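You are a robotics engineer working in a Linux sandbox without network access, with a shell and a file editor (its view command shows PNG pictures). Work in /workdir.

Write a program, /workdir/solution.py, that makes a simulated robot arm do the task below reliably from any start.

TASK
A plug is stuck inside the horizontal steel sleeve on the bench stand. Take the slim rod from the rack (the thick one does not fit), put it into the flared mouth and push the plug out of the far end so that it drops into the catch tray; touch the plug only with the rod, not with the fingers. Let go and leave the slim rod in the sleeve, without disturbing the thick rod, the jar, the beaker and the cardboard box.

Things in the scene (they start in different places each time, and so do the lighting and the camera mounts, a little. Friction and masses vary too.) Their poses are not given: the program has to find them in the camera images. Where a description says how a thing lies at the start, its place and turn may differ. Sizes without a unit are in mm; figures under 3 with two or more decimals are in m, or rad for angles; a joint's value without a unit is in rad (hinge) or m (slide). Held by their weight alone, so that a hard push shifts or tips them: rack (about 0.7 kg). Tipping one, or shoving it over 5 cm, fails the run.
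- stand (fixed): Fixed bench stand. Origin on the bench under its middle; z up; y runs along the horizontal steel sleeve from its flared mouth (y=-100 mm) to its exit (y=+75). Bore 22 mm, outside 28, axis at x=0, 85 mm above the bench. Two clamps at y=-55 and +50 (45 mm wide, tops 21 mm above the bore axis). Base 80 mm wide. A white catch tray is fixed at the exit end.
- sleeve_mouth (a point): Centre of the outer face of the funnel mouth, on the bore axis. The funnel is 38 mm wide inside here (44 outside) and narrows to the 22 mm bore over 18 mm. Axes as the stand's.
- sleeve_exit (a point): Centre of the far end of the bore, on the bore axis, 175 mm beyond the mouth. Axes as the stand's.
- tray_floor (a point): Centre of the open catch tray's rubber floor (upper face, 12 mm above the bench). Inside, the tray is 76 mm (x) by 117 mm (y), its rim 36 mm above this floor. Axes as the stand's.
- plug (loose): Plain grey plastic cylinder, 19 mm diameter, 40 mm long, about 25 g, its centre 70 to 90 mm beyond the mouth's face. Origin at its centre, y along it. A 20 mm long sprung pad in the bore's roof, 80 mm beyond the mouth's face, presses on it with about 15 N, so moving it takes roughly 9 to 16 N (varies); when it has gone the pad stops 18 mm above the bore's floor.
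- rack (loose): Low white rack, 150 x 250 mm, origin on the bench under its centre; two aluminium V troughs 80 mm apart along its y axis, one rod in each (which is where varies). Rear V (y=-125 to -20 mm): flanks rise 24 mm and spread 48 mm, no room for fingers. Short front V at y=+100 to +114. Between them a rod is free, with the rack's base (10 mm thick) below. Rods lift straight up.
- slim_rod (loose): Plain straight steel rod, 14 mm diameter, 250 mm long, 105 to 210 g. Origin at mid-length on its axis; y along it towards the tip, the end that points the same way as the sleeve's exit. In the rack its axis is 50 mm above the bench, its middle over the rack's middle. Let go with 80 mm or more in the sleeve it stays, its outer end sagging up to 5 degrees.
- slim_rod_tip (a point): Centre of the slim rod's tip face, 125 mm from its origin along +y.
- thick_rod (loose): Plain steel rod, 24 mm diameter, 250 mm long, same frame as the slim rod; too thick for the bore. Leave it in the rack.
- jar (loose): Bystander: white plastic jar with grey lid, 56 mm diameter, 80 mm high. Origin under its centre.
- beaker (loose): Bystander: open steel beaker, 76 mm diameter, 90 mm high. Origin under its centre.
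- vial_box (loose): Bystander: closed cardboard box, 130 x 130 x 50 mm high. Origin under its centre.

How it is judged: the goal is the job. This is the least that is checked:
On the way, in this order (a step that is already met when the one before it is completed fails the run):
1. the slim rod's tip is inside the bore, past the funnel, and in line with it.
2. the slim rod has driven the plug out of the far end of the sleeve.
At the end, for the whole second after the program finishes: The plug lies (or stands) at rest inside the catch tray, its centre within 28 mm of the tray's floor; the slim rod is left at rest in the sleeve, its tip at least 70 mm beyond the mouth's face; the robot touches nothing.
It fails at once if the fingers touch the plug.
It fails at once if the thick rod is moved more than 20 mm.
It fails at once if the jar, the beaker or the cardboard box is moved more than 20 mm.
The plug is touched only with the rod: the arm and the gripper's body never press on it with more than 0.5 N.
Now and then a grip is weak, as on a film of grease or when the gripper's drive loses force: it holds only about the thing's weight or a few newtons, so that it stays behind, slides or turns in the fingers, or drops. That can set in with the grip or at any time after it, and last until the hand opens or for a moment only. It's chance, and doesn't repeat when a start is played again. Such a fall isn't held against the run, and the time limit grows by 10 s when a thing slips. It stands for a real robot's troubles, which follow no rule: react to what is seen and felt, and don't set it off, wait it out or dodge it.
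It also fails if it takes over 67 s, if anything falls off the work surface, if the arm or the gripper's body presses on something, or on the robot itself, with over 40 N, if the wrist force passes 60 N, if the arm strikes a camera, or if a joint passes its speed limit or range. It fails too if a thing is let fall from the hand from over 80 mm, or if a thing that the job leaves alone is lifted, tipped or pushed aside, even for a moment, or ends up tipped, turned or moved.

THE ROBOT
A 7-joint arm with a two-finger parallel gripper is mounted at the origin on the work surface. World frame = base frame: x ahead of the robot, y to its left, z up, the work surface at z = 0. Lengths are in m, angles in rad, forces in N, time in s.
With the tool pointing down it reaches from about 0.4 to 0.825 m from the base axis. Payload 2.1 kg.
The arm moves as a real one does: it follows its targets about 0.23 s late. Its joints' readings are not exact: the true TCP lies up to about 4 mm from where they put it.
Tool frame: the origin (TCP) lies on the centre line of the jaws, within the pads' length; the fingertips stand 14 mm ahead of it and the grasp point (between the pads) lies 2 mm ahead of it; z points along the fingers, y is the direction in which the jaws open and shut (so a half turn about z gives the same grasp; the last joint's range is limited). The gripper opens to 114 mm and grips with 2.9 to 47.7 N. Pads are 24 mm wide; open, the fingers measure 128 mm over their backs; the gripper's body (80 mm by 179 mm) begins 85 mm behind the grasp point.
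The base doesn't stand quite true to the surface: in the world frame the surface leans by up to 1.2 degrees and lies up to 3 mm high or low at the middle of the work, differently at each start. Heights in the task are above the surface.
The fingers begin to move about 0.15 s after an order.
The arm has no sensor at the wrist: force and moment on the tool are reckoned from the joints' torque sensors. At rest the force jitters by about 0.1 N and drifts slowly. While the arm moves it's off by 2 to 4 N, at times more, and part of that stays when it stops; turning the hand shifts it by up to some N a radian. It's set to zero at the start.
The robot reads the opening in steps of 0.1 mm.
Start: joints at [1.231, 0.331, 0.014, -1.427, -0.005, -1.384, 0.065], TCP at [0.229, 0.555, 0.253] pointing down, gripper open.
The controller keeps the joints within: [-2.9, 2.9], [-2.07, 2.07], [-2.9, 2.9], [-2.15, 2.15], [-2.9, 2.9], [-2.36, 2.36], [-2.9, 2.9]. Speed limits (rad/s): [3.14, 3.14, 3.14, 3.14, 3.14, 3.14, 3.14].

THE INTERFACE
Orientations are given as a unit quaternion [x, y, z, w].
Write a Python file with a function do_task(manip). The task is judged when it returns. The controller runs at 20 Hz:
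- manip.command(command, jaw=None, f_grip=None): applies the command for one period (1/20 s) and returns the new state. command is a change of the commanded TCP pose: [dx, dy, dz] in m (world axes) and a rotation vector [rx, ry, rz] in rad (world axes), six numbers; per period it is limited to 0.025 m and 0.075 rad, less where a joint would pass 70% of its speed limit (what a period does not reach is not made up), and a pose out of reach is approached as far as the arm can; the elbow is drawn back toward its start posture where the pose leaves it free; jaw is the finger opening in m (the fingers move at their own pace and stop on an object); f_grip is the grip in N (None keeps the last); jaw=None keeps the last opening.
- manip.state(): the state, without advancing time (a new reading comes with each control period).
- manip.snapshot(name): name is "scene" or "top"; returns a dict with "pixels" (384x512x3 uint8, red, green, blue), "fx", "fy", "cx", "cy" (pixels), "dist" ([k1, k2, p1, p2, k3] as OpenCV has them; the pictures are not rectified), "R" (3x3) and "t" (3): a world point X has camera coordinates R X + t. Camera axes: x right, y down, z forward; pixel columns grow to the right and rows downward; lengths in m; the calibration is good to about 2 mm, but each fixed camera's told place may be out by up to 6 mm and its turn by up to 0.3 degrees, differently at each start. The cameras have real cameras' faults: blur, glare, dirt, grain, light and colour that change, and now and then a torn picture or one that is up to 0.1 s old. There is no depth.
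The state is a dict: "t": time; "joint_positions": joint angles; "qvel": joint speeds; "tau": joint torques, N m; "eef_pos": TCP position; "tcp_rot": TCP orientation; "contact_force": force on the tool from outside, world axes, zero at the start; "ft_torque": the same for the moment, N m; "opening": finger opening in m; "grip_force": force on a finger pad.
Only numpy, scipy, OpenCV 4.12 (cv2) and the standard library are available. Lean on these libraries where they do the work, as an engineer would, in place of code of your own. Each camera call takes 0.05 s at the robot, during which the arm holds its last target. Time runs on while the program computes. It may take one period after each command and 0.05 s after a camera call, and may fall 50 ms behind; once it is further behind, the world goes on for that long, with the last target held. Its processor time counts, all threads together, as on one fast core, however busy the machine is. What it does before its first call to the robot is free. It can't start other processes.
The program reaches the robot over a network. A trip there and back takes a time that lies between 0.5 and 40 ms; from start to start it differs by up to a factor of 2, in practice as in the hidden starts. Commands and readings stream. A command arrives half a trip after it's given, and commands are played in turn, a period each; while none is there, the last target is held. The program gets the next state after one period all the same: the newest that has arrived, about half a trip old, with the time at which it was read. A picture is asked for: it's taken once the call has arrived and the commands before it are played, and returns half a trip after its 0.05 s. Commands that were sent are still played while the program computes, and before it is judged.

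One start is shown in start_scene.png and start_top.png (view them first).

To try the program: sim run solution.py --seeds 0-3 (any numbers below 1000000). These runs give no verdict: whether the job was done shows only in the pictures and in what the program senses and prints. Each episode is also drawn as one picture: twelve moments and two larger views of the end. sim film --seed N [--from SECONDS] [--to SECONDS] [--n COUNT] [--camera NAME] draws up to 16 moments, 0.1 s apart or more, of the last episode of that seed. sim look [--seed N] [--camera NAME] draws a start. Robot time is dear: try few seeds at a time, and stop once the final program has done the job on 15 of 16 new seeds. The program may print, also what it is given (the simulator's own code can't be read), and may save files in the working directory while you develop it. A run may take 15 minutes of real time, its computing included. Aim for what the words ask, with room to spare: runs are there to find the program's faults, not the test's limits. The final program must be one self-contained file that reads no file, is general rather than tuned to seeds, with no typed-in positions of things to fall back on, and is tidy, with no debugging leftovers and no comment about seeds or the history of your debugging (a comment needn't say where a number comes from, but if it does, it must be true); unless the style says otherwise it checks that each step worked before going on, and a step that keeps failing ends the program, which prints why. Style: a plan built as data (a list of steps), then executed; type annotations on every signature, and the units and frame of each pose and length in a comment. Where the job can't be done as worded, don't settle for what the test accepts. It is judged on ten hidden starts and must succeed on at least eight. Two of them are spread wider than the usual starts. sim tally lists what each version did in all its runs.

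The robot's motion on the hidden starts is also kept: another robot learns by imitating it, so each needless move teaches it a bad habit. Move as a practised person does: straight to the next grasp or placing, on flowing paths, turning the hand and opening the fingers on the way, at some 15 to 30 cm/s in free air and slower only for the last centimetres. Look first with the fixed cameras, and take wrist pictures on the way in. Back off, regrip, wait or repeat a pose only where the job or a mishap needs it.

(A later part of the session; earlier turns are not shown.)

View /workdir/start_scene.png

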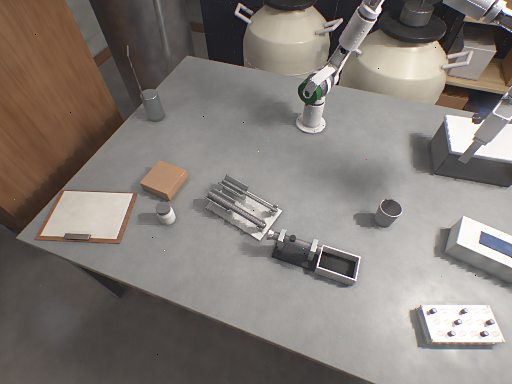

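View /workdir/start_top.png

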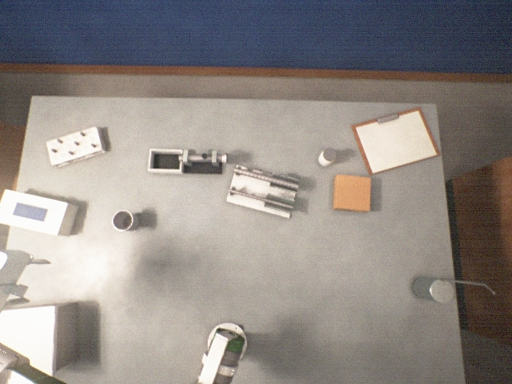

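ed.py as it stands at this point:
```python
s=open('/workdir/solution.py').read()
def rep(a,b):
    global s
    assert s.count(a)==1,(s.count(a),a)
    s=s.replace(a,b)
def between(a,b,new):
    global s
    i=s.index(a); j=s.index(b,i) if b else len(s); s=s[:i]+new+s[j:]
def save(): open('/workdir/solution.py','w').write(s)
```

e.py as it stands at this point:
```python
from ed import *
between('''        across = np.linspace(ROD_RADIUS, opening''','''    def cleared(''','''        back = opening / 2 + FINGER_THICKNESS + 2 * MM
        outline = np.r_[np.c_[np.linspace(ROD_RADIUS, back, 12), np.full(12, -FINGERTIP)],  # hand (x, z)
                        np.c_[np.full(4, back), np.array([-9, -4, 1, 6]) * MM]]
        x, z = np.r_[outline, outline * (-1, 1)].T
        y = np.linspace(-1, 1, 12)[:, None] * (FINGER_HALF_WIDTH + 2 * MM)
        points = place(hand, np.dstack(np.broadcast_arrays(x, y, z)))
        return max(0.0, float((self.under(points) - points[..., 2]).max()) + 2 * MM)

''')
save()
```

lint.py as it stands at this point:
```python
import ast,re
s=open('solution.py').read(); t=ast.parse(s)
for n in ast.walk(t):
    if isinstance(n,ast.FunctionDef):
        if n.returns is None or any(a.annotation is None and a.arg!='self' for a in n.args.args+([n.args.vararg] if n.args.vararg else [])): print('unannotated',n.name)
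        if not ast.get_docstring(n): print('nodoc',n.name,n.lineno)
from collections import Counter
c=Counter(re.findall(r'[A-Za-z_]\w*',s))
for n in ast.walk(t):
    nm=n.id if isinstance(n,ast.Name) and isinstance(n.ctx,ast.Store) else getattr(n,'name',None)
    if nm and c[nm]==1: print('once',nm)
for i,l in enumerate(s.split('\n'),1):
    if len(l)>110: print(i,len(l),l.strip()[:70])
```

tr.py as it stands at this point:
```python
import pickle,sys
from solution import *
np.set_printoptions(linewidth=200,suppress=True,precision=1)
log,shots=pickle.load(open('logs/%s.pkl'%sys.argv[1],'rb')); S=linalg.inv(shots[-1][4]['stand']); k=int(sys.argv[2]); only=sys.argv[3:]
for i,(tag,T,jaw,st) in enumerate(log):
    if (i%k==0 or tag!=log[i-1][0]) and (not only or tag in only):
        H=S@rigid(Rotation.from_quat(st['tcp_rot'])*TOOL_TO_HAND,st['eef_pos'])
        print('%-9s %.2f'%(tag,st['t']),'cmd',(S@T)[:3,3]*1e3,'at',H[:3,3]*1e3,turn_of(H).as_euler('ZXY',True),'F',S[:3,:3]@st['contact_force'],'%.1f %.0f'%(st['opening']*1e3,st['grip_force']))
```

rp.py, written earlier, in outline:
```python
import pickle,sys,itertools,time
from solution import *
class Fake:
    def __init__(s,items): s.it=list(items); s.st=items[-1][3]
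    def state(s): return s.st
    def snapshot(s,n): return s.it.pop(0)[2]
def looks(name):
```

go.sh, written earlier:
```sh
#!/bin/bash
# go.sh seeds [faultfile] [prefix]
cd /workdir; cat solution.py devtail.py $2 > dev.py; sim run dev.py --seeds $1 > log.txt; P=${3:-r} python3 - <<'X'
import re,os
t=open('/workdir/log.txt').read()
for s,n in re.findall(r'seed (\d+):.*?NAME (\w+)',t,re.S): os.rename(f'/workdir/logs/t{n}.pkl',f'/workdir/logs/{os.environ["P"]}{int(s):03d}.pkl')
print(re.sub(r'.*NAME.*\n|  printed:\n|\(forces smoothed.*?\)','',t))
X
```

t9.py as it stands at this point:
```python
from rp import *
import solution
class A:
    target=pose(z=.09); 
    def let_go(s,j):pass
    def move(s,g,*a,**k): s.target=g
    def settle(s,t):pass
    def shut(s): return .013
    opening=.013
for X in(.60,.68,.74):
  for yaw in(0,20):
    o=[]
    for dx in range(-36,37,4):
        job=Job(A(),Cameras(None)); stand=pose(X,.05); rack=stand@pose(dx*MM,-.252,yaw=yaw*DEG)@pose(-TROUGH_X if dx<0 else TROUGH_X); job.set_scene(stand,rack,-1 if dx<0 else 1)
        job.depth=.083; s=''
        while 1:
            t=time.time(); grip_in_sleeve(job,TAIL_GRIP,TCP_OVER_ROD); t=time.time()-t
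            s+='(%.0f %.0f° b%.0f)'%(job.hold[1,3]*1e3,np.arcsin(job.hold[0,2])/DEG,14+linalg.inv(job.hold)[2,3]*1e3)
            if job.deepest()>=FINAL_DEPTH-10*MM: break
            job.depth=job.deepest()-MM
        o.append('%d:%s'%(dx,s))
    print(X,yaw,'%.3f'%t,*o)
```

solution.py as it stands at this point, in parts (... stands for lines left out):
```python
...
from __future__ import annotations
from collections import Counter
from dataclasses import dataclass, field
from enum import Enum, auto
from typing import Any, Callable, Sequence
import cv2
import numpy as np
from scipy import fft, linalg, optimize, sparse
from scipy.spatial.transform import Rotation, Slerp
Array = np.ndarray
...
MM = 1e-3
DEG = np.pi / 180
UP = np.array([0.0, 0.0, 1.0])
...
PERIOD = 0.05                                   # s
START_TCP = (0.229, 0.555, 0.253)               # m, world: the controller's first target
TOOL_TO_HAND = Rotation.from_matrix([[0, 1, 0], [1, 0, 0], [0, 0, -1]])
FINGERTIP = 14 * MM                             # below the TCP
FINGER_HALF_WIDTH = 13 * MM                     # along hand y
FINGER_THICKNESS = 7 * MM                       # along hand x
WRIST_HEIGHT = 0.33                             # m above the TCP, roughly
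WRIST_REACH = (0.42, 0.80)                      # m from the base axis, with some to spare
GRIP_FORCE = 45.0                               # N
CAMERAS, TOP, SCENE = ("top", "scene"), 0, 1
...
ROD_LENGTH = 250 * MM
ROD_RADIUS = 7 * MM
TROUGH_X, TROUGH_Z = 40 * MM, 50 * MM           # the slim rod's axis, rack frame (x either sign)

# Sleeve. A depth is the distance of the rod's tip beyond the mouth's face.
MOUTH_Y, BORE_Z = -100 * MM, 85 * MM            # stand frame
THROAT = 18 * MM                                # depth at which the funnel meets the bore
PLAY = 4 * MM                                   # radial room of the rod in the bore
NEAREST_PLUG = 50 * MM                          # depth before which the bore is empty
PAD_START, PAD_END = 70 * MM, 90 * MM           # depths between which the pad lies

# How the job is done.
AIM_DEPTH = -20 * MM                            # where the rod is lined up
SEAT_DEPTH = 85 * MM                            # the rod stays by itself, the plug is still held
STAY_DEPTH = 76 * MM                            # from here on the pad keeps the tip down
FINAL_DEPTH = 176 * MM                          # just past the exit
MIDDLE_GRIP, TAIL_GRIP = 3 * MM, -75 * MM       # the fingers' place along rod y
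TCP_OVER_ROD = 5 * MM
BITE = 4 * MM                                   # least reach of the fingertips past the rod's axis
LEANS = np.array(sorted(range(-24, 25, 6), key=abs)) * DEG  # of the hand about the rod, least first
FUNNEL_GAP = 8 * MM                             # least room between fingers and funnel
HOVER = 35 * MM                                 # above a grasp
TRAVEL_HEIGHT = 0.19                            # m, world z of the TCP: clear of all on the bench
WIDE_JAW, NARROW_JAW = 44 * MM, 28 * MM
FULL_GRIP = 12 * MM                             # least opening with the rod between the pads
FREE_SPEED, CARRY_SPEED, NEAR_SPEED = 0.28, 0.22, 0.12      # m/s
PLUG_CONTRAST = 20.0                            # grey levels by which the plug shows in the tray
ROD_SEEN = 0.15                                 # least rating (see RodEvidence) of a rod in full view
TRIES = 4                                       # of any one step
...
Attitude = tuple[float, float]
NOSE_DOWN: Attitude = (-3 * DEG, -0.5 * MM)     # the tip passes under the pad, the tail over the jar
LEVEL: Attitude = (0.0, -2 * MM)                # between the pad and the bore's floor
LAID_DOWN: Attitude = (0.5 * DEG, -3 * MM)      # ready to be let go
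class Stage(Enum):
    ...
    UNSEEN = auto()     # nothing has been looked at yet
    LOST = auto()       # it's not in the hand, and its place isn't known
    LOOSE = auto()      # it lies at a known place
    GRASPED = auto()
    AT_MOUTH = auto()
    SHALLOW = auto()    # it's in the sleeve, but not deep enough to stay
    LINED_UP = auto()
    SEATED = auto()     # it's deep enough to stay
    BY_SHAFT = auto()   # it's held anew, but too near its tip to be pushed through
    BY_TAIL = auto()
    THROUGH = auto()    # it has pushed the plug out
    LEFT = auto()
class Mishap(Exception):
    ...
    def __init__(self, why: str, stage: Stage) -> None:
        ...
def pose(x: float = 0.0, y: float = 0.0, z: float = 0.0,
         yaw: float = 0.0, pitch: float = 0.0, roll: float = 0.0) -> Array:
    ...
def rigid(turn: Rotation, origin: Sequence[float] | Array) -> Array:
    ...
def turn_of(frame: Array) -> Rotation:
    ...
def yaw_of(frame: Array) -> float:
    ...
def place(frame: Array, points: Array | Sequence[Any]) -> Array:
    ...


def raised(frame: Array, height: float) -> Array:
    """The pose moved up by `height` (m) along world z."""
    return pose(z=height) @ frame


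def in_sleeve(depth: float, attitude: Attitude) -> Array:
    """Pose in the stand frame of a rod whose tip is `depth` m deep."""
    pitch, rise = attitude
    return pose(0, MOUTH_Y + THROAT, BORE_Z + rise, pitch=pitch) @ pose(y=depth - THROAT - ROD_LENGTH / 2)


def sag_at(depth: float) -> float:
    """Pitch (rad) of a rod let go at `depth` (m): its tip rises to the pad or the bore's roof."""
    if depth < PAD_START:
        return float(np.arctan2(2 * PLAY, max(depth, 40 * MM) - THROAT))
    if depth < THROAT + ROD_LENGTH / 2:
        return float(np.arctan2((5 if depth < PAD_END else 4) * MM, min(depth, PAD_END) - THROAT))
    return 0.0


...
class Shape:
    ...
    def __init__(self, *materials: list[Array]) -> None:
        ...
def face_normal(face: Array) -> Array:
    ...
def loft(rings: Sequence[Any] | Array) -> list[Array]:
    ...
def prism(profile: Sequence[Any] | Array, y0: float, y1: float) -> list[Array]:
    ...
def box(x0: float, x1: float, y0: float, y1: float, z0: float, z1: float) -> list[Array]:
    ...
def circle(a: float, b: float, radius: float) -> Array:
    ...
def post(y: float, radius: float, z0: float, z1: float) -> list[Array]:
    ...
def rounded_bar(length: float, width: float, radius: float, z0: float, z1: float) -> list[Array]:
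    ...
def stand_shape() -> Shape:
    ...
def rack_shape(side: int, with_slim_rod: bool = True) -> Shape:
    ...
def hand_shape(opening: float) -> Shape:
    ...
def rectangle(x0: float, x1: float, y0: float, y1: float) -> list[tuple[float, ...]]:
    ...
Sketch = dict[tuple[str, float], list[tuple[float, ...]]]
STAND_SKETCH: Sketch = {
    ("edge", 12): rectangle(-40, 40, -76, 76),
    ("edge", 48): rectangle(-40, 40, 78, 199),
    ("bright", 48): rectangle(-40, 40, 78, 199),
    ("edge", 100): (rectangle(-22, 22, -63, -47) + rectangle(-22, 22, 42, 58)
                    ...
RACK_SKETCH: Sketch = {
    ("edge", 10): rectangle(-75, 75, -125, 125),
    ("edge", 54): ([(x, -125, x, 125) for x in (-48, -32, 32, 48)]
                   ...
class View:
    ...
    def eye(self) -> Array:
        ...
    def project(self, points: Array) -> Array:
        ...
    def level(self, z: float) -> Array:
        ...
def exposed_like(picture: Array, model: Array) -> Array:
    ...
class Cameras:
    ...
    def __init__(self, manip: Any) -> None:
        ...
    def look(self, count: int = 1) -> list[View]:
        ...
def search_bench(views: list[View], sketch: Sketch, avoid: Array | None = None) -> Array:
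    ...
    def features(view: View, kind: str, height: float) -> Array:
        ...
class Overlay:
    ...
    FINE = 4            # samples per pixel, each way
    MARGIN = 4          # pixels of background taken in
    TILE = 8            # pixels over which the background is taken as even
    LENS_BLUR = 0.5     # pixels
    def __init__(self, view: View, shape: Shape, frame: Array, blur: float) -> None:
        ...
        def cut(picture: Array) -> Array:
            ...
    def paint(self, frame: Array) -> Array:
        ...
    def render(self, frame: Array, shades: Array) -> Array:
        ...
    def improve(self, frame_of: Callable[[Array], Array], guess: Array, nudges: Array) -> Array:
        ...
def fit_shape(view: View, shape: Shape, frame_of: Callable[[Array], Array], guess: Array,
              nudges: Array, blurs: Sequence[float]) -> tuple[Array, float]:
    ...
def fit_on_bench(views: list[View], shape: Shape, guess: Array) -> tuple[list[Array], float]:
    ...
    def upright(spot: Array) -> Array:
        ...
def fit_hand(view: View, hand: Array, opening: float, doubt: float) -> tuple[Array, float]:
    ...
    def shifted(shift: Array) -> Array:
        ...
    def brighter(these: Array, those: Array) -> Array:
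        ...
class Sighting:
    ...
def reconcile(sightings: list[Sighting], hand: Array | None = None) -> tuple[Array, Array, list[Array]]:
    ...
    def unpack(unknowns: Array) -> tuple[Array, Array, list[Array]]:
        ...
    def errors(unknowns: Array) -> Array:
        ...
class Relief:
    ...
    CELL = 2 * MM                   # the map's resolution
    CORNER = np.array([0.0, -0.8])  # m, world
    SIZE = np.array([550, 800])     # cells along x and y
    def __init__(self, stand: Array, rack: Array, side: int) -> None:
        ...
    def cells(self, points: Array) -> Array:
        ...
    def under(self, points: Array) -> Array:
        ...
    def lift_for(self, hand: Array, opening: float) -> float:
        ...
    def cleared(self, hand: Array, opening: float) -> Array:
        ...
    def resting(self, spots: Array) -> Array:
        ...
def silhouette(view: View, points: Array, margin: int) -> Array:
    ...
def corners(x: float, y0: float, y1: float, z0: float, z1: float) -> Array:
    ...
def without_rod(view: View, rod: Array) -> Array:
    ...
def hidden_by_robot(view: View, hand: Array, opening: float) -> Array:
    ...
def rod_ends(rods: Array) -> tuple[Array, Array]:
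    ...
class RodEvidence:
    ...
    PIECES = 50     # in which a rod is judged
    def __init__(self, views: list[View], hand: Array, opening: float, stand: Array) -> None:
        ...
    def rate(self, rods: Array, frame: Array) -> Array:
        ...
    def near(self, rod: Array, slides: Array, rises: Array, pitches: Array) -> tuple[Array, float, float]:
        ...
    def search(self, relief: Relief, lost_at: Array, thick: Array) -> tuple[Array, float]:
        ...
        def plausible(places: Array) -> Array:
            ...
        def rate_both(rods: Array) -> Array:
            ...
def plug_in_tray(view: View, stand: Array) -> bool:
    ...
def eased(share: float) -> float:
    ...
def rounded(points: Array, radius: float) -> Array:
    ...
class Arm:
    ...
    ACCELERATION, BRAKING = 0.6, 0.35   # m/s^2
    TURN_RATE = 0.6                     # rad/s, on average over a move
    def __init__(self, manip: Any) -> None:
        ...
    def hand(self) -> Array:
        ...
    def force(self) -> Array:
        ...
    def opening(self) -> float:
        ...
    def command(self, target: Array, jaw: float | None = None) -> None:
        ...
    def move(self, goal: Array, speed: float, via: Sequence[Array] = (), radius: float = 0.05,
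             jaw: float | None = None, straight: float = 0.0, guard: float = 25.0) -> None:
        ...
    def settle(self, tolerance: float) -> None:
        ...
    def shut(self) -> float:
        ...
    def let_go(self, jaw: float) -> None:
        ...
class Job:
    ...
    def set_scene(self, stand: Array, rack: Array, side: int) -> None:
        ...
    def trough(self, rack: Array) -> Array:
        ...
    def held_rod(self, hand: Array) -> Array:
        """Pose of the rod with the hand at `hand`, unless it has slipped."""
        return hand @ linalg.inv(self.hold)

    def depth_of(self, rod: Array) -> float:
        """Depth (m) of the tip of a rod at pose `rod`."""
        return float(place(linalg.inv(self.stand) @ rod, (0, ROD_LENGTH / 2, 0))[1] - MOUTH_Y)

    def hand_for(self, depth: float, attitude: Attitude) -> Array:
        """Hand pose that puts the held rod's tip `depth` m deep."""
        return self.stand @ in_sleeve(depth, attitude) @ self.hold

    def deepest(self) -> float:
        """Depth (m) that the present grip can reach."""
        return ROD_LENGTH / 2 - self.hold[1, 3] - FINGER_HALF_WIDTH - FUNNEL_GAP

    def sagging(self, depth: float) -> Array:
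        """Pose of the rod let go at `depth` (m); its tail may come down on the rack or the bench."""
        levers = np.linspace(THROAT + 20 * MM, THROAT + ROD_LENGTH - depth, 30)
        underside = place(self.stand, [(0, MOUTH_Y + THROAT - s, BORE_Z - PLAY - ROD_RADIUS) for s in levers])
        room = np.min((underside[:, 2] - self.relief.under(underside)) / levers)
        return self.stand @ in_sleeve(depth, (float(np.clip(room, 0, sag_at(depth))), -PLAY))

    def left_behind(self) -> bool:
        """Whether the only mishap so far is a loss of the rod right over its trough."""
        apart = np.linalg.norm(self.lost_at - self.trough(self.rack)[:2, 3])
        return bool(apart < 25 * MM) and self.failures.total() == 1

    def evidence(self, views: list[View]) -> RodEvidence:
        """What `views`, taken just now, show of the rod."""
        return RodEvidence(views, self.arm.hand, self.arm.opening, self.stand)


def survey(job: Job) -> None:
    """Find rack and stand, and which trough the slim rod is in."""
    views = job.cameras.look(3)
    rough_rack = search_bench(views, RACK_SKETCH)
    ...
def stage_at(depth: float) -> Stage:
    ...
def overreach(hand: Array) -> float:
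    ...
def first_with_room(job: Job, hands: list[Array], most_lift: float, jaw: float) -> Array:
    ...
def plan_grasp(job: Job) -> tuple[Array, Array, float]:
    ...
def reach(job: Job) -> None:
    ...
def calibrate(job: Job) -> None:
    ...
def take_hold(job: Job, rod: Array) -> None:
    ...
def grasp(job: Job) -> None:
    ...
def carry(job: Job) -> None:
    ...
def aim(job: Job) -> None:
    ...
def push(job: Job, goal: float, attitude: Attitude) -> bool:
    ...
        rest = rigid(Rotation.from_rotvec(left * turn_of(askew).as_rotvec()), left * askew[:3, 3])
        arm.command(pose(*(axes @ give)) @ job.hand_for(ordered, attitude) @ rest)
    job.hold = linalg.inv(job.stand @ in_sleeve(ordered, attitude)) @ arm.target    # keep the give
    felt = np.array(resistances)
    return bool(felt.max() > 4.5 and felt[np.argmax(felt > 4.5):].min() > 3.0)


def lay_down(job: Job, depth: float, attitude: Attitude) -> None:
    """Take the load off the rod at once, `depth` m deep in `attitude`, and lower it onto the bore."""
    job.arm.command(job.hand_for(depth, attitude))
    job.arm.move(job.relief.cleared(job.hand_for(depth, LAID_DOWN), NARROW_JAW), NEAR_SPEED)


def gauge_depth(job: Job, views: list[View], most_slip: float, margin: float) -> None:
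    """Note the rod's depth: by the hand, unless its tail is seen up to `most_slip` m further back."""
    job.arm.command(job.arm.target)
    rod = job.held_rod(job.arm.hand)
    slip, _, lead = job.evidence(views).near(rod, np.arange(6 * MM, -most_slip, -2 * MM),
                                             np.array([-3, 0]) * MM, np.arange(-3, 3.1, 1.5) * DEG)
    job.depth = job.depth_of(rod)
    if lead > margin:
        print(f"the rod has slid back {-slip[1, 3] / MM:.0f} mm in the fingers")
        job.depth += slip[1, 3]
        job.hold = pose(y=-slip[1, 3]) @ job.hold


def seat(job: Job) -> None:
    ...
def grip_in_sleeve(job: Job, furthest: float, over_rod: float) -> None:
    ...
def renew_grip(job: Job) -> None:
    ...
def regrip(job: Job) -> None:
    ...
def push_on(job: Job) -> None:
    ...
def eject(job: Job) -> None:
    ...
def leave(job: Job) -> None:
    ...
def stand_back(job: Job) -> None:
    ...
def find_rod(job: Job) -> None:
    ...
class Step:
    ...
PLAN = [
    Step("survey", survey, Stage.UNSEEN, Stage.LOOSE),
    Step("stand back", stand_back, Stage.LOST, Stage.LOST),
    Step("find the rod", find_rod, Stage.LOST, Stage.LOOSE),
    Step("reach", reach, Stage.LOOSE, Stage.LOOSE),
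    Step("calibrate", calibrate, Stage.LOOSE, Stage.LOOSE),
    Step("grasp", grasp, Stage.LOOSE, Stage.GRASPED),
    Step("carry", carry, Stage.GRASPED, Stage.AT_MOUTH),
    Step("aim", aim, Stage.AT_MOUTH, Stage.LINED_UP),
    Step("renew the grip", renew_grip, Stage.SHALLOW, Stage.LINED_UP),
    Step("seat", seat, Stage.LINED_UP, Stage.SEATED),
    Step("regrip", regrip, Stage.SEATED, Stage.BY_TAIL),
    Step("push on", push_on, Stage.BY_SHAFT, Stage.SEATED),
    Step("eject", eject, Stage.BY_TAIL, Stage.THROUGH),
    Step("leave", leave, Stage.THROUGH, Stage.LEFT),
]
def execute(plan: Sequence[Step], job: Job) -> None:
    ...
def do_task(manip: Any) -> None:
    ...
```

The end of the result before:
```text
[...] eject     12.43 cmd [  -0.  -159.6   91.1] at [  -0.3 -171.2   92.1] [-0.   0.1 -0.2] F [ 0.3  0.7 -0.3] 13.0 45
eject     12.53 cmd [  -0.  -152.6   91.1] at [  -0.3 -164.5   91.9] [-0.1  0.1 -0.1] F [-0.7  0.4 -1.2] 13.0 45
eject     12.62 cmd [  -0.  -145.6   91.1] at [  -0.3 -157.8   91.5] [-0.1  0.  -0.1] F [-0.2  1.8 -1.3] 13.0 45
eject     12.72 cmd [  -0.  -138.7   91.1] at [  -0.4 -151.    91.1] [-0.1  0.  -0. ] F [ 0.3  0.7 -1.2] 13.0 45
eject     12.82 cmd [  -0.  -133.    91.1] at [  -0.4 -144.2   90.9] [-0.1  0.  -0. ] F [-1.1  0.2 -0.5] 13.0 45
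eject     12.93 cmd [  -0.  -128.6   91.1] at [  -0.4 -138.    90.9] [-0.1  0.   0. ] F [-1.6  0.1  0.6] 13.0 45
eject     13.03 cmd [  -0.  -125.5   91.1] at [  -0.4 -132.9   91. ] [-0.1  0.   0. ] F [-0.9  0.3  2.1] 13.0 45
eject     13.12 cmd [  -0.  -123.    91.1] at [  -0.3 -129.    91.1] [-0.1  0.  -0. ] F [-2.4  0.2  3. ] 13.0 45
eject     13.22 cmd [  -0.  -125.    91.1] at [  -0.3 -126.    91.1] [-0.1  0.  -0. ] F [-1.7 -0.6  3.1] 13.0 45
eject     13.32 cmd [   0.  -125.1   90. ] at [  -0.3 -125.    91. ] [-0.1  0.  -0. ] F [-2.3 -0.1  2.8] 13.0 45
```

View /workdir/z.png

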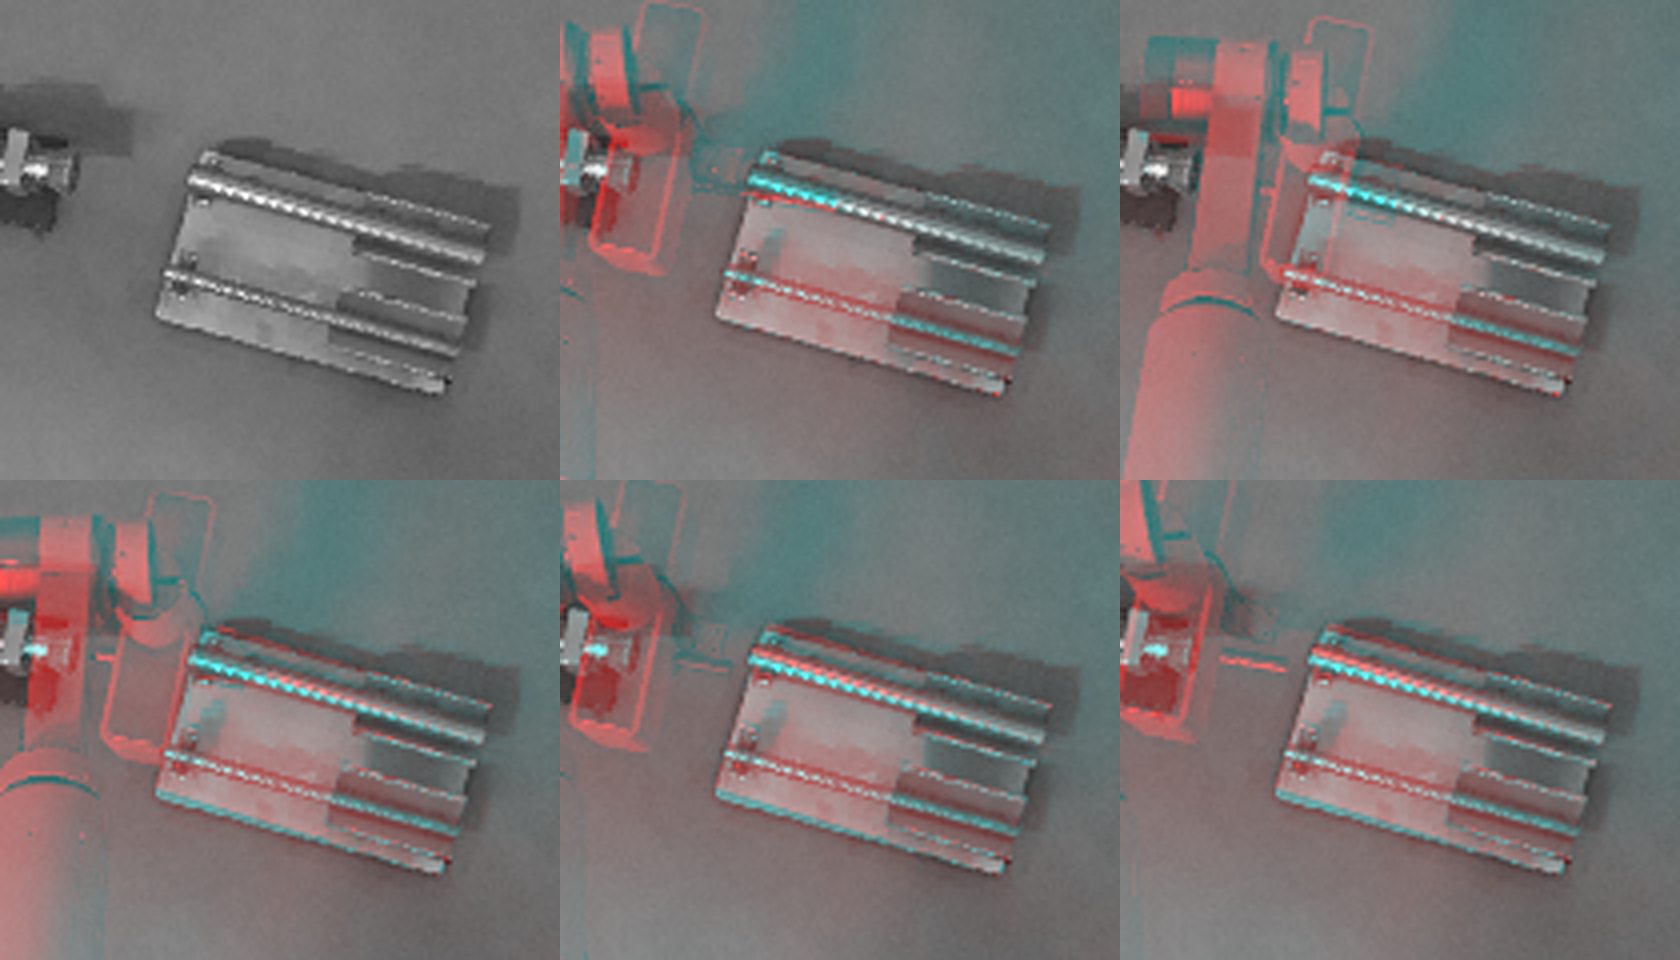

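```bash
cd /workdir && export OMP_NUM_THREADS=1 OPENBLAS_NUM_THREADS=1; cat > t13.py <<'X'
import pickle,glob
from solution import *
from multiprocessing import Pool
np.set_printoptions(linewidth=200,suppress=True,precision=0)
class Fake:
    def __init__(s,st,sh): s.st=st; s.sh={k:list(v) for k,v in sh.items()}
    def state(s): return s.st
    def snapshot(s,n): return s.sh[n].pop(0)
def one(f):
    m=Fake(*pickle.load(open(f,'rb'))); job=Job(Arm(m),Cameras(m)); survey(job); return job.stand,job.rack,job.side
with Pool(4) as p: R=dict(enumerate(p.map(one,sorted(glob.glob('data/s*.pkl')))))
for n in range(100,104):
    j=pickle.load(open('logs/r%d.pkl'%n,'rb'))[1][-1][4]; R[n]=j['stand'],j['rack'],j['side']
pickle.dump(R,open('scenes.pkl','wb'))
for n,(s,r,side) in R.items():
    S=linalg.inv(s); print(n,'stand',s[:2,3]*1e3,'%.0f'%(yaw_of(s)/DEG),'thick',*place(S@r,[(-side*.04,y,0) for y in(-.125,.125)])[:,:2]*1e3,'slim',*place(S@r,[(side*.04,y,0) for y in(-.125,.125)])[:,:2]*1e3)
X
python3 t13.py
```

```text
0 stand [620.  -6.] -8 thick [-171.  -98.] [-284.  125.] slim [-100.  -62.] [-213.  161.]
1 stand [599. 209.] 7 thick [-176. -463.] [ -61. -241.] slim [-247. -426.] [-132. -204.]
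2 stand [664.  90.] -7 thick [-181. -193.] [-223.   53.] slim [-102. -180.] [-144.   67.]
3 stand [681.  10.] 1 thick [-107. -244.] [-124.    6.] slim [-187. -249.] [-204.    1.]
4 stand [630.   3.] -7 thick [ -79. -266.] [-114.  -18.] slim [-158. -277.] [-193.  -29.]
5 stand [621. 181.] -4 thick [-220. -394.] [-213. -144.] slim [-140. -397.] [-133. -147.]
6 stand [593. 129.] -2 thick [ -47. -409.] [ -37. -159.] slim [  33. -412.] [  43. -162.]
7 stand [558. 233.] -5 thick [ 102. -377.] [  30. -137.] slim [  25. -400.] [ -47. -161.]
8 stand [537. 206.] 5 thick [ -52. -418.] [  52. -190.] slim [-125. -385.] [ -21. -157.]
9 stand [697.  85.] 5 thick [-285. -175.] [-193.   57.] slim [-211. -205.] [-119.   28.]
10 stand [655.  93.] -6 thick [-119. -146.] [-121.  104.] slim [-199. -146.] [-201.  104.]
11 stand [683.  -7.] -8 thick [-116.  -64.] [-237.  154.] slim [-185. -103.] [-307.  115.]
12 stand [548. 222.] -6 thick [ -90. -449.] [-129. -202.] slim [ -11. -437.] [ -49. -190.]
13 stand [662.  28.] -4 thick [-209. -267.] [-280.  -28.] slim [-132. -245.] [-203.   -5.]
14 stand [680.  58.] 6 thick [-113. -278.] [-109.  -28.] slim [-193. -276.] [-189.  -26.]
15 stand [541. 220.] -8 thick [ 131. -405.] [  92. -158.] slim [  52. -417.] [  13. -170.]
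16 stand [684.   9.] -3 thick [-259. -240.] [-218.    7.] slim [-180. -253.] [-139.   -7.]
17 stand [652. 119.] -2 thick [-110. -382.] [ -58. -138.] slim [-188. -366.] [-136. -121.]
18 stand [582. 185.] -7 thick [  28. -382.] [  11. -132.] slim [ -52. -387.] [ -69. -138.]
19 stand [582. 235.] -7 thick [  20. -380.] [  73. -136.] slim [ -59. -363.] [  -6. -119.]
20 stand [695. -22.] 0 thick [-235. -246.] [-250.    3.] slim [-156. -241.] [-171.    8.]
21 stand [613. 192.] -7 thick [ -75. -401.] [ -38. -154.] slim [   4. -413.] [  41. -166.]
22 stand [673.  74.] 2 thick [-220. -212.] [-109.   12.] slim [-292. -176.] [-181.   48.]
23 stand [650.  53.] -7 thick [-179. -215.] [-218.   32.] slim [-100. -203.] [-138.   44.]
100 stand [571. 200.] -8 thick [ -11. -439.] [  15. -190.] slim [ -91. -430.] [ -64. -182.]
101 stand [663.  53.] 1 thick [ -18. -377.] [ -27. -128.] slim [ -98. -380.] [-107. -130.]
102 stand [586.  59.] -4 thick [-179. -403.] [ -57. -185.] slim [-249. -364.] [-127. -146.]
103 stand [654. 168.] 6 thick [-178. -409.] [-215. -161.] slim [ -99. -397.] [-136. -150.]
```

```bash
cd /workdir && export OMP_NUM_THREADS=1 OPENBLAS_NUM_THREADS=1; cat > e.py <<'X'
from ed import *
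between('def in_sleeve(','def sag_at(','''def in_sleeve(depth: float, attitude: Attitude, yaw: float = 0.0) -> Array:
    """Pose in the stand frame of a rod whose tip is `depth` m deep, turned by `yaw` about the throat."""
    pitch, rise = attitude
    return pose(0, MOUTH_Y + THROAT, BORE_Z + rise, yaw, pitch) @ pose(y=depth - THROAT - ROD_LENGTH / 2)


''')
rep('''NEAREST_PLUG = 50''','''SIDE_PLAY = 3.5 * DEG                           # yaw that this room allows a seated rod
NEAREST_PLUG = 50''')
rep('''    def hand_for(self, depth: float, attitude: Attitude) -> Array:
        """Hand pose that puts the held rod's tip `depth` m deep."""
        return self.stand @ in_sleeve(depth, attitude) @ self.hold
''','''    def hand_for(self, depth: float, attitude: Attitude, yaw: float = 0.0) -> Array:
        """Hand pose that puts the held rod's tip `depth` m deep (see `in_sleeve`)."""
        return self.stand @ in_sleeve(depth, attitude, yaw) @ self.hold
''')
between('    def sagging(','    def left_behind(','''    def sagging(self, depth: float) -> Array:
        """Pose of the rod let go at `depth` (m).

        Its tail may come down on the rack or the bench, and slides aside off the thick rod.
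        """
        levers = np.linspace(THROAT + 20 * MM, THROAT + ROD_LENGTH - depth, 30)     # m behind the throat
        underside = np.array([[(x, -s, z) for s in levers] for x, z in circle(0, 0, ROD_RADIUS) if z < 0])
        throat = self.stand @ pose(0, MOUTH_Y + THROAT, BORE_Z - PLAY)
        yaws = np.linspace(-1, 1, 15) * SIDE_PLAY
        level = np.array([place(throat @ pose(yaw=yaw), underside) for yaw in yaws])
        rooms = ((level[..., 2] - self.relief.under(level)) / levers).min((1, 2))
        pitches = np.clip(rooms, 0, sag_at(depth))
        best = np.argmax(pitches - 0.1 * np.abs(yaws))
        return self.stand @ in_sleeve(depth, (pitches[best], -PLAY), yaws[best])

''')
between('def lay_down(','def gauge_depth(','''def lay_down(job: Job, depth: float, attitude: Attitude) -> None:
    """Take the load off the rod at once, `depth` m deep in `attitude`, and lower it onto the bore.

    If the thick rod is under its tail, it is turned to the side on which it is to come to rest.
    """
    job.arm.command(job.hand_for(depth, attitude))
    aside = yaw_of(linalg.inv(job.stand) @ job.sagging(depth))
    job.arm.move(job.relief.cleared(job.hand_for(depth, LAID_DOWN, aside), NARROW_JAW), NEAR_SPEED)


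''')
save()
X
python3 e.py; python3 lint.py | grep -v nodoc
sed -i "s/s+='(%.0f %.0f° b%.0f)'%(/s+='(%.1f,%.1f| %.0f %.0f° b%.0f)'%(*(turn_of(linalg.inv(stand)@job.sagging(job.depth)).as_euler('ZXY',True)[:2]),/; s/for X in(.60,.68,.74)/for X in(.60,)/; s/for yaw in(0,20)/for yaw in(0,8,20)/; s/print(X,yaw,'%.3f'%t,\*o)/print(X,yaw,'%.3f'%t,*o,sep='\\\\n')/" t9.py; python3 t9.py
```

```text
once do_task
once annotations
once numpy
0.6
0
0.037
-36:(-0.0,4.4| -75 0° b4)
-32:(-0.0,4.4| -75 18° b5)
-28:(-0.0,4.4| -75 24° b6)
-24:(-0.0,4.4| -70 24° b4)
-20:(-0.0,4.4| -50 24° b4)(-0.0,0.0| -75 0° b9)
-16:(1.0,4.4| -40 24° b4)(-0.0,3.2| -75 0° b5)
-12:(2.0,4.4| -40 24° b4)(1.0,3.2| -75 -0° b5)
-8:(3.5,4.0| -55 24° b4)(-0.0,0.0| -75 0° b9)
-4:(3.5,2.3| -75 6° b4)
0:(-3.5,1.8| -75 -0° b5)
4:(-3.5,2.3| -75 -6° b4)
8:(-3.5,4.0| -55 -24° b4)(-0.0,0.0| -75 0° b9)
12:(-2.0,4.4| -40 -24° b4)(-1.0,3.2| -75 -0° b5)
16:(-1.0,4.4| -40 -24° b4)(-0.0,3.2| -75 0° b5)
20:(-0.0,4.4| -50 -24° b4)(-0.0,0.0| -75 0° b9)
24:(-0.0,4.4| -70 -24° b4)
28:(-0.0,4.4| -75 -24° b6)
32:(-0.0,4.4| -75 -18° b5)
36:(-0.0,4.4| -75 0° b4)
0.6
8
0.039
-36:(-0.0,4.4| -75 0° b9)
-32:(-0.0,4.4| -75 6° b5)
-28:(-0.0,4.4| -75 18° b5)
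-24:(-0.0,4.4| -75 24° b6)
-20:(-0.0,4.4| -70 24° b4)
-16:(1.5,4.4| -70 24° b4)
-12:(2.5,4.4| -65 24° b4)
-8:(3.5,3.9| -75 24° b4)
-4:(3.5,2.6| -75 12° b4)
0:(3.0,1.8| -75 0° b5)
4:(-3.0,1.9| -75 -0° b4)
8:(-2.5,2.2| -75 -6° b5)
12:(-3.0,2.7| -75 -12° b4)
16:(-3.0,3.3| -75 -18° b5)
20:(-3.0,4.3| -75 -24° b5)
24:(-1.0,4.4| -75 -24° b4)
28:(-0.0,4.4| -75 -24° b5)
32:(-0.0,4.4| -75 -18° b5)
36:(-0.0,4.4| -75 -12° b4)
0.6
20
0.039
-36:(0.5,4.4| -75 -0° b9)
-32:(2.0,4.4| -75 0° b9)
-28:(3.0,4.4| -75 0° b9)
-24:(-0.5,4.0| -75 18° b6)
-20:(1.0,3.6| -75 12° b5)
-16:(2.5,3.6| -75 12° b5)
-12:(3.0,4.0| -75 18° b5)
-8:(3.5,2.9| -75 12° b5)
-4:(3.0,1.8| -75 0° b5)
0:(-0.0,1.4| -75 0° b6)
4:(-0.0,1.4| -75 0° b6)
8:(-0.0,1.6| -75 0° b5)
12:(-0.5,1.7| -75 0° b5)
16:(-0.5,1.8| -75 0° b5)
20:(-0.5,2.0| -75 0° b4)
24:(-0.5,2.2| -75 -6° b5)
28:(-3.0,2.6| -75 -6° b5)
32:(-3.5,2.9| -75 -6° b5)
36:(-3.5,3.3| -75 -6° b4)
```

```bash
cd /workdir && export OMP_NUM_THREADS=1 OPENBLAS_NUM_THREADS=1; ./go.sh 100; sim tally | tail -2; python3 tr.py r100 3 seat regrip push_on eject | cut -c1-140 | tail -28
```

```text
seed 100: ran (17.58 s, 0.96 s of it while the program computed)
  peaks : {'wrist_N': 6.37, 'joint_speed': 0.67}
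    done
seed 100 drawn, picture: /workdir/pics/film_66_100.png
1 run

version 26, dev.py: 1 runs, on seeds 100; peak wrist force 6 N, highest fall 29 mm, largest shift of a thing to be left alone 0 mm
The program as it stands hasn't run.
regrip    11.22 cmd [  -8.9 -194.    82.2] at [  -9.  -193.6   82.3] [ -3.8   4.3 -17. ] F [-0.2  1.1  0.4] 28.0 0
regrip    11.38 cmd [  -8.9 -194.    82.2] at [  -9.1 -194.6   82.1] [ -3.1   4.2 -17.7] F [0.6 1.2 0.9] 13.5 24
push_on   11.53 cmd [  -8.9 -194.    82.2] at [  -9.3 -194.7   81.8] [ -3.    4.2 -17.9] F [0.7 0.5 1. ] 13.1 45
push_on   11.68 cmd [  -7.6 -186.    84.6] at [  -9.4 -194.5   82. ] [ -3.1   4.1 -18. ] F [ 0.2 -0.4 -0.2] 13.1 45
push_on   11.82 cmd [  -4.  -175.7   90.8] at [  -9.8 -190.5   84.1] [ -3.    3.1 -17.9] F [-0.7  1.  -0.4] 13.1 45
push_on   11.97 cmd [  -3.1 -165.2   92.4] at [  -7.6 -173.8   88.5] [ -1.1   1.6 -17.9] F [-0.8  1.9  0.1] 13.1 45
push_on   12.12 cmd [  -3.1 -154.7   92.4] at [  -5.9 -165.1   90.7] [  0.1   0.4 -17.9] F [-0.1 -0.3 -0.1] 13.1 45
push_on   12.28 cmd [  -3.1 -144.2   92.4] at [  -4.7 -156.    91.3] [  0.    0.1 -17.9] F [-0.4  1.2 -0.5] 13.1 45
push_on   12.43 cmd [  -3.1 -134.    92.4] at [  -3.8 -147.1   91.7] [ -0.2   0.  -18. ] F [0.2 0.8 0.2] 13.1 45
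push_on   12.57 cmd [  -3.1 -126.2   92.4] at [  -3.4 -137.4   91.9] [ -0.2   0.  -18. ] F [-0.4  0.8 -0.4] 13.1 45
push_on   12.72 cmd [  -3.1 -121.2   92.4] at [  -3.4 -128.9   91.9] [ -0.2   0.  -18. ] F [ 0.4  1.1 -1. ] 13.1 45
push_on   12.88 cmd [  -3.1 -117.5   92.4] at [  -3.4 -123.1   91.9] [ -0.2   0.  -18. ] F [-0.4  1.5 -1. ] 13.1 45
push_on   13.03 cmd [  -3.1 -122.1   91.3] at [  -3.5 -121.1   91.9] [ -0.2   0.1 -18. ] F [-0.6  0.8 -0. ] 13.1 45
regrip    13.23 cmd [  -3.1 -122.1   91.1] at [  -2.7 -120.7   91.6] [  0.    0.4 -18. ] F [-1.8 -0.1  0.6] 13.1 45
regrip    13.28 cmd [  -3.1 -122.1   91.1] at [  -2.4 -120.7   91.7] [  0.    0.4 -18.1] F [-2.1  0.4  0.4] 13.1 45
regrip    13.43 cmd [  -3.1 -122.1   91.1] at [  -1.6 -121.1   91.7] [ -0.5   0.7 -18.2] F [-1.2 -0.7  2.2] 21.5 0
regrip    13.58 cmd [  -2.4 -123.4   90. ] at [  -2.4 -121.9   91.1] [ -0.3   0.7 -18. ] F [-0.8  0.9  1.2] 27.8 0
regrip    13.73 cmd [  -0. -131.   86.] at [  -4.3 -125.3   88.4] [ -0.3   0.4 -15.8] F [-0.   1.7  1.7] 28.0 0
regrip    13.88 cmd [  -0.  -138.2   86. ] at [  -2.1 -132.    86. ] [ -0.5   0.  -10.7] F [0.5 1.4 0.9] 28.0 0
regrip    14.03 cmd [  -0.  -140.6   86. ] at [  -0.5 -138.8   84.9] [-0.6 -0.2 -4.9] F [-0.2  1.7  0.3] 28.0 0
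regrip    14.18 cmd [  -0.  -140.6   86. ] at [  -0.2 -142.8   84.9] [-0.6 -0.1 -1.6] F [0.1 0.9 1.5] 25.0 0
regrip    14.33 cmd [  -0.  -140.6   86. ] at [  -0.8 -142.6   85.1] [ 0.  -0.  -0.4] F [-1.4 -0.3  0.3] 13.1 45
eject     14.43 cmd [  -0.  -140.6   86. ] at [  -0.9 -141.9   85.2] [ 0.  -0.  -0.1] F [-1.3 -0.5 -0.1] 13.1 45
eject     14.48 cmd [  -0.  -139.1   86. ] at [  -1.  -141.6   85.2] [-0.  -0.  -0.1] F [-1.  -0.4 -0.2] 13.1 45
eject     14.63 cmd [  -0.  -133.8   86.3] at [  -0.9 -139.4   85.3] [-0.1  0.   0. ] F [-1.1 -0.3 -0.2] 13.1 45
eject     14.78 cmd [  -0.  -129.2   86.9] at [  -0.4 -135.6   85.7] [-0.2  0.   0. ] F [-1.3  0.1 -0.4] 13.1 45
eject     14.93 cmd [  -0.  -125.4   87.3] at [  -0.4 -130.6   86.2] [-0.2  0.   0. ] F [-1.4 -0.5 -0.8] 13.1 45
eject     15.08 cmd [  -0.  -125.    87.6] at [  -0.7 -125.4   86.7] [-0.1  0.  -0. ] F [-0.8  0.8 -1.3] 13.1 45
```

```bash
cd /workdir && export OMP_NUM_THREADS=1 OPENBLAS_NUM_THREADS=1; cat > t14.py <<'X'
from rp import *
np.set_printoptions(precision=2)
for n in sys.argv[1:]:
    log,shots=pickle.load(open('logs/%s.pkl'%n,'rb'))
    v=np.array([np.abs(l[3]['qvel']).max() for l in log]); i=v.argmax(); print(n,'%.2f'%(v.max()/3.14),log[i][0])
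    if len(sys.argv)==2:
      for tag,T,jaw,st in log[i-14:i+40:2]: print(tag,'%.2f'%st['t'],np.array(st['joint_positions']),np.array(st['qvel']))
X
python3 t14.py r100; python3 t14.py r101 r102 r103 h018 r009 r011 r008 i004 i001
```

```text
r100 0.67 regrip
regrip 10.68 [ 0.25  0.36 -0.11 -1.82  0.05 -0.91 -1.25] [-0.03 -0.26 -0.09 -0.43 -0.04  0.59 -0.11]
regrip 10.78 [ 0.25  0.33 -0.12 -1.87  0.04 -0.84 -1.26] [-0.03 -0.34 -0.13 -0.52 -0.05  0.74 -0.12]
regrip 10.88 [ 0.25  0.29 -0.13 -1.92  0.04 -0.77 -1.27] [-0.02 -0.34 -0.14 -0.56 -0.04  0.8  -0.1 ]
regrip 10.97 [ 0.25  0.26 -0.14 -1.97  0.04 -0.69 -1.28] [-0.02 -0.28 -0.12 -0.5  -0.03  0.74 -0.03]
regrip 11.07 [ 0.25  0.24 -0.16 -2.02  0.03 -0.62 -1.28] [ 0.01 -0.18 -0.09 -0.35 -0.01  0.54 -0.07]
regrip 11.18 [ 0.25  0.23 -0.16 -2.04  0.03 -0.58 -1.28] [ 0.01 -0.1  -0.05 -0.19 -0.01  0.29 -0.03]
regrip 11.28 [ 0.25  0.22 -0.17 -2.06  0.03 -0.56 -1.29] [ 0.02 -0.04 -0.03 -0.08 -0.01  0.14 -0.04]
regrip 11.38 [ 0.25  0.22 -0.17 -2.06  0.03 -0.55 -1.3 ] [ 0.02 -0.01 -0.01 -0.02  0.02 -0.06 -2.11]
regrip 11.47 [ 0.25  0.22 -0.17 -2.06  0.03 -0.55 -1.3 ] [ 0.01 -0.01 -0.01 -0.02  0.    0.03  0.01]
push_on 11.57 [ 0.25  0.22 -0.17 -2.07  0.03 -0.54 -1.3 ] [ 0.02 -0.   -0.01 -0.01 -0.01  0.01  0.02]
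push_on 11.68 [ 0.26  0.22 -0.17 -2.07  0.02 -0.54 -1.29] [ 0.09  0.   -0.05 -0.   -0.1  -0.    0.14]
push_on 11.78 [ 0.27  0.22 -0.18 -2.06  0.01 -0.55 -1.26] [ 0.21  0.   -0.06  0.04 -0.27 -0.1   0.23]
push_on 11.88 [ 0.3   0.22 -0.18 -2.06 -0.03 -0.56 -1.24] [ 0.27  0.03  0.04  0.11 -0.36 -0.14  0.32]
push_on 11.97 [ 0.33  0.22 -0.18 -2.04 -0.06 -0.57 -1.21] [ 0.25  0.04 -0.    0.09 -0.3  -0.11  0.26]
push_on 12.07 [ 0.35  0.23 -0.18 -2.04 -0.08 -0.58 -1.18] [ 0.18  0.04 -0.02  0.07 -0.18 -0.07  0.15]
push_on 12.18 [ 0.36  0.23 -0.18 -2.03 -0.1  -0.59 -1.17] [ 0.14  0.04  0.    0.06 -0.12 -0.05  0.22]
push_on 12.28 [ 0.38  0.23 -0.18 -2.03 -0.11 -0.59 -1.14] [ 0.13  0.04  0.    0.05 -0.09 -0.03  0.21]
push_on 12.38 [ 0.39  0.24 -0.18 -2.02 -0.12 -0.6  -1.12] [ 0.13  0.04  0.    0.05 -0.08 -0.03  0.2 ]
push_on 12.47 [ 0.4   0.24 -0.18 -2.02 -0.13 -0.6  -1.1 ] [ 0.12  0.04  0.01  0.04 -0.06 -0.03  0.19]
push_on 12.57 [ 0.41  0.25 -0.18 -2.01 -0.13 -0.6  -1.09] [ 0.11  0.03  0.02  0.04 -0.05 -0.02  0.16]
push_on 12.68 [ 0.42  0.25 -0.18 -2.01 -0.14 -0.6  -1.07] [ 0.09  0.03  0.02  0.03 -0.04 -0.02  0.13]
push_on 12.78 [ 0.43  0.25 -0.18 -2.   -0.14 -0.61 -1.06] [ 0.07  0.02  0.01  0.03 -0.03 -0.02  0.1 ]
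push_on 12.88 [ 0.44  0.25 -0.18 -2.   -0.14 -0.61 -1.05] [ 0.05  0.02  0.01  0.02 -0.03 -0.01  0.08]
push_on 12.97 [ 0.44  0.25 -0.17 -2.   -0.14 -0.61 -1.05] [-0. -0.  0. -0. -0. -0. -0.]
push_on 13.18 [ 0.44  0.25 -0.17 -2.   -0.14 -0.6  -1.06] [-0.03 -0.    0.01 -0.    0.05  0.02 -0.04]
regrip 13.28 [ 0.43  0.25 -0.17 -2.   -0.13 -0.6  -1.06] [-0.02  0.    0.01 -0.    0.02  0.01 -0.02]
regrip 13.38 [ 0.43  0.25 -0.17 -2.   -0.13 -0.6  -1.05] [-0.01 -0.   -0.    0.01 -0.01  0.02  0.2 ]
r101 0.28 reach
r102 0.35 reach
r103 0.30 reach
h018 0.34 regrip
r009 0.49 regrip
r011 0.33 reach
r008 0.23 reach
i004 0.32 reach
i001 0.27 reach
```

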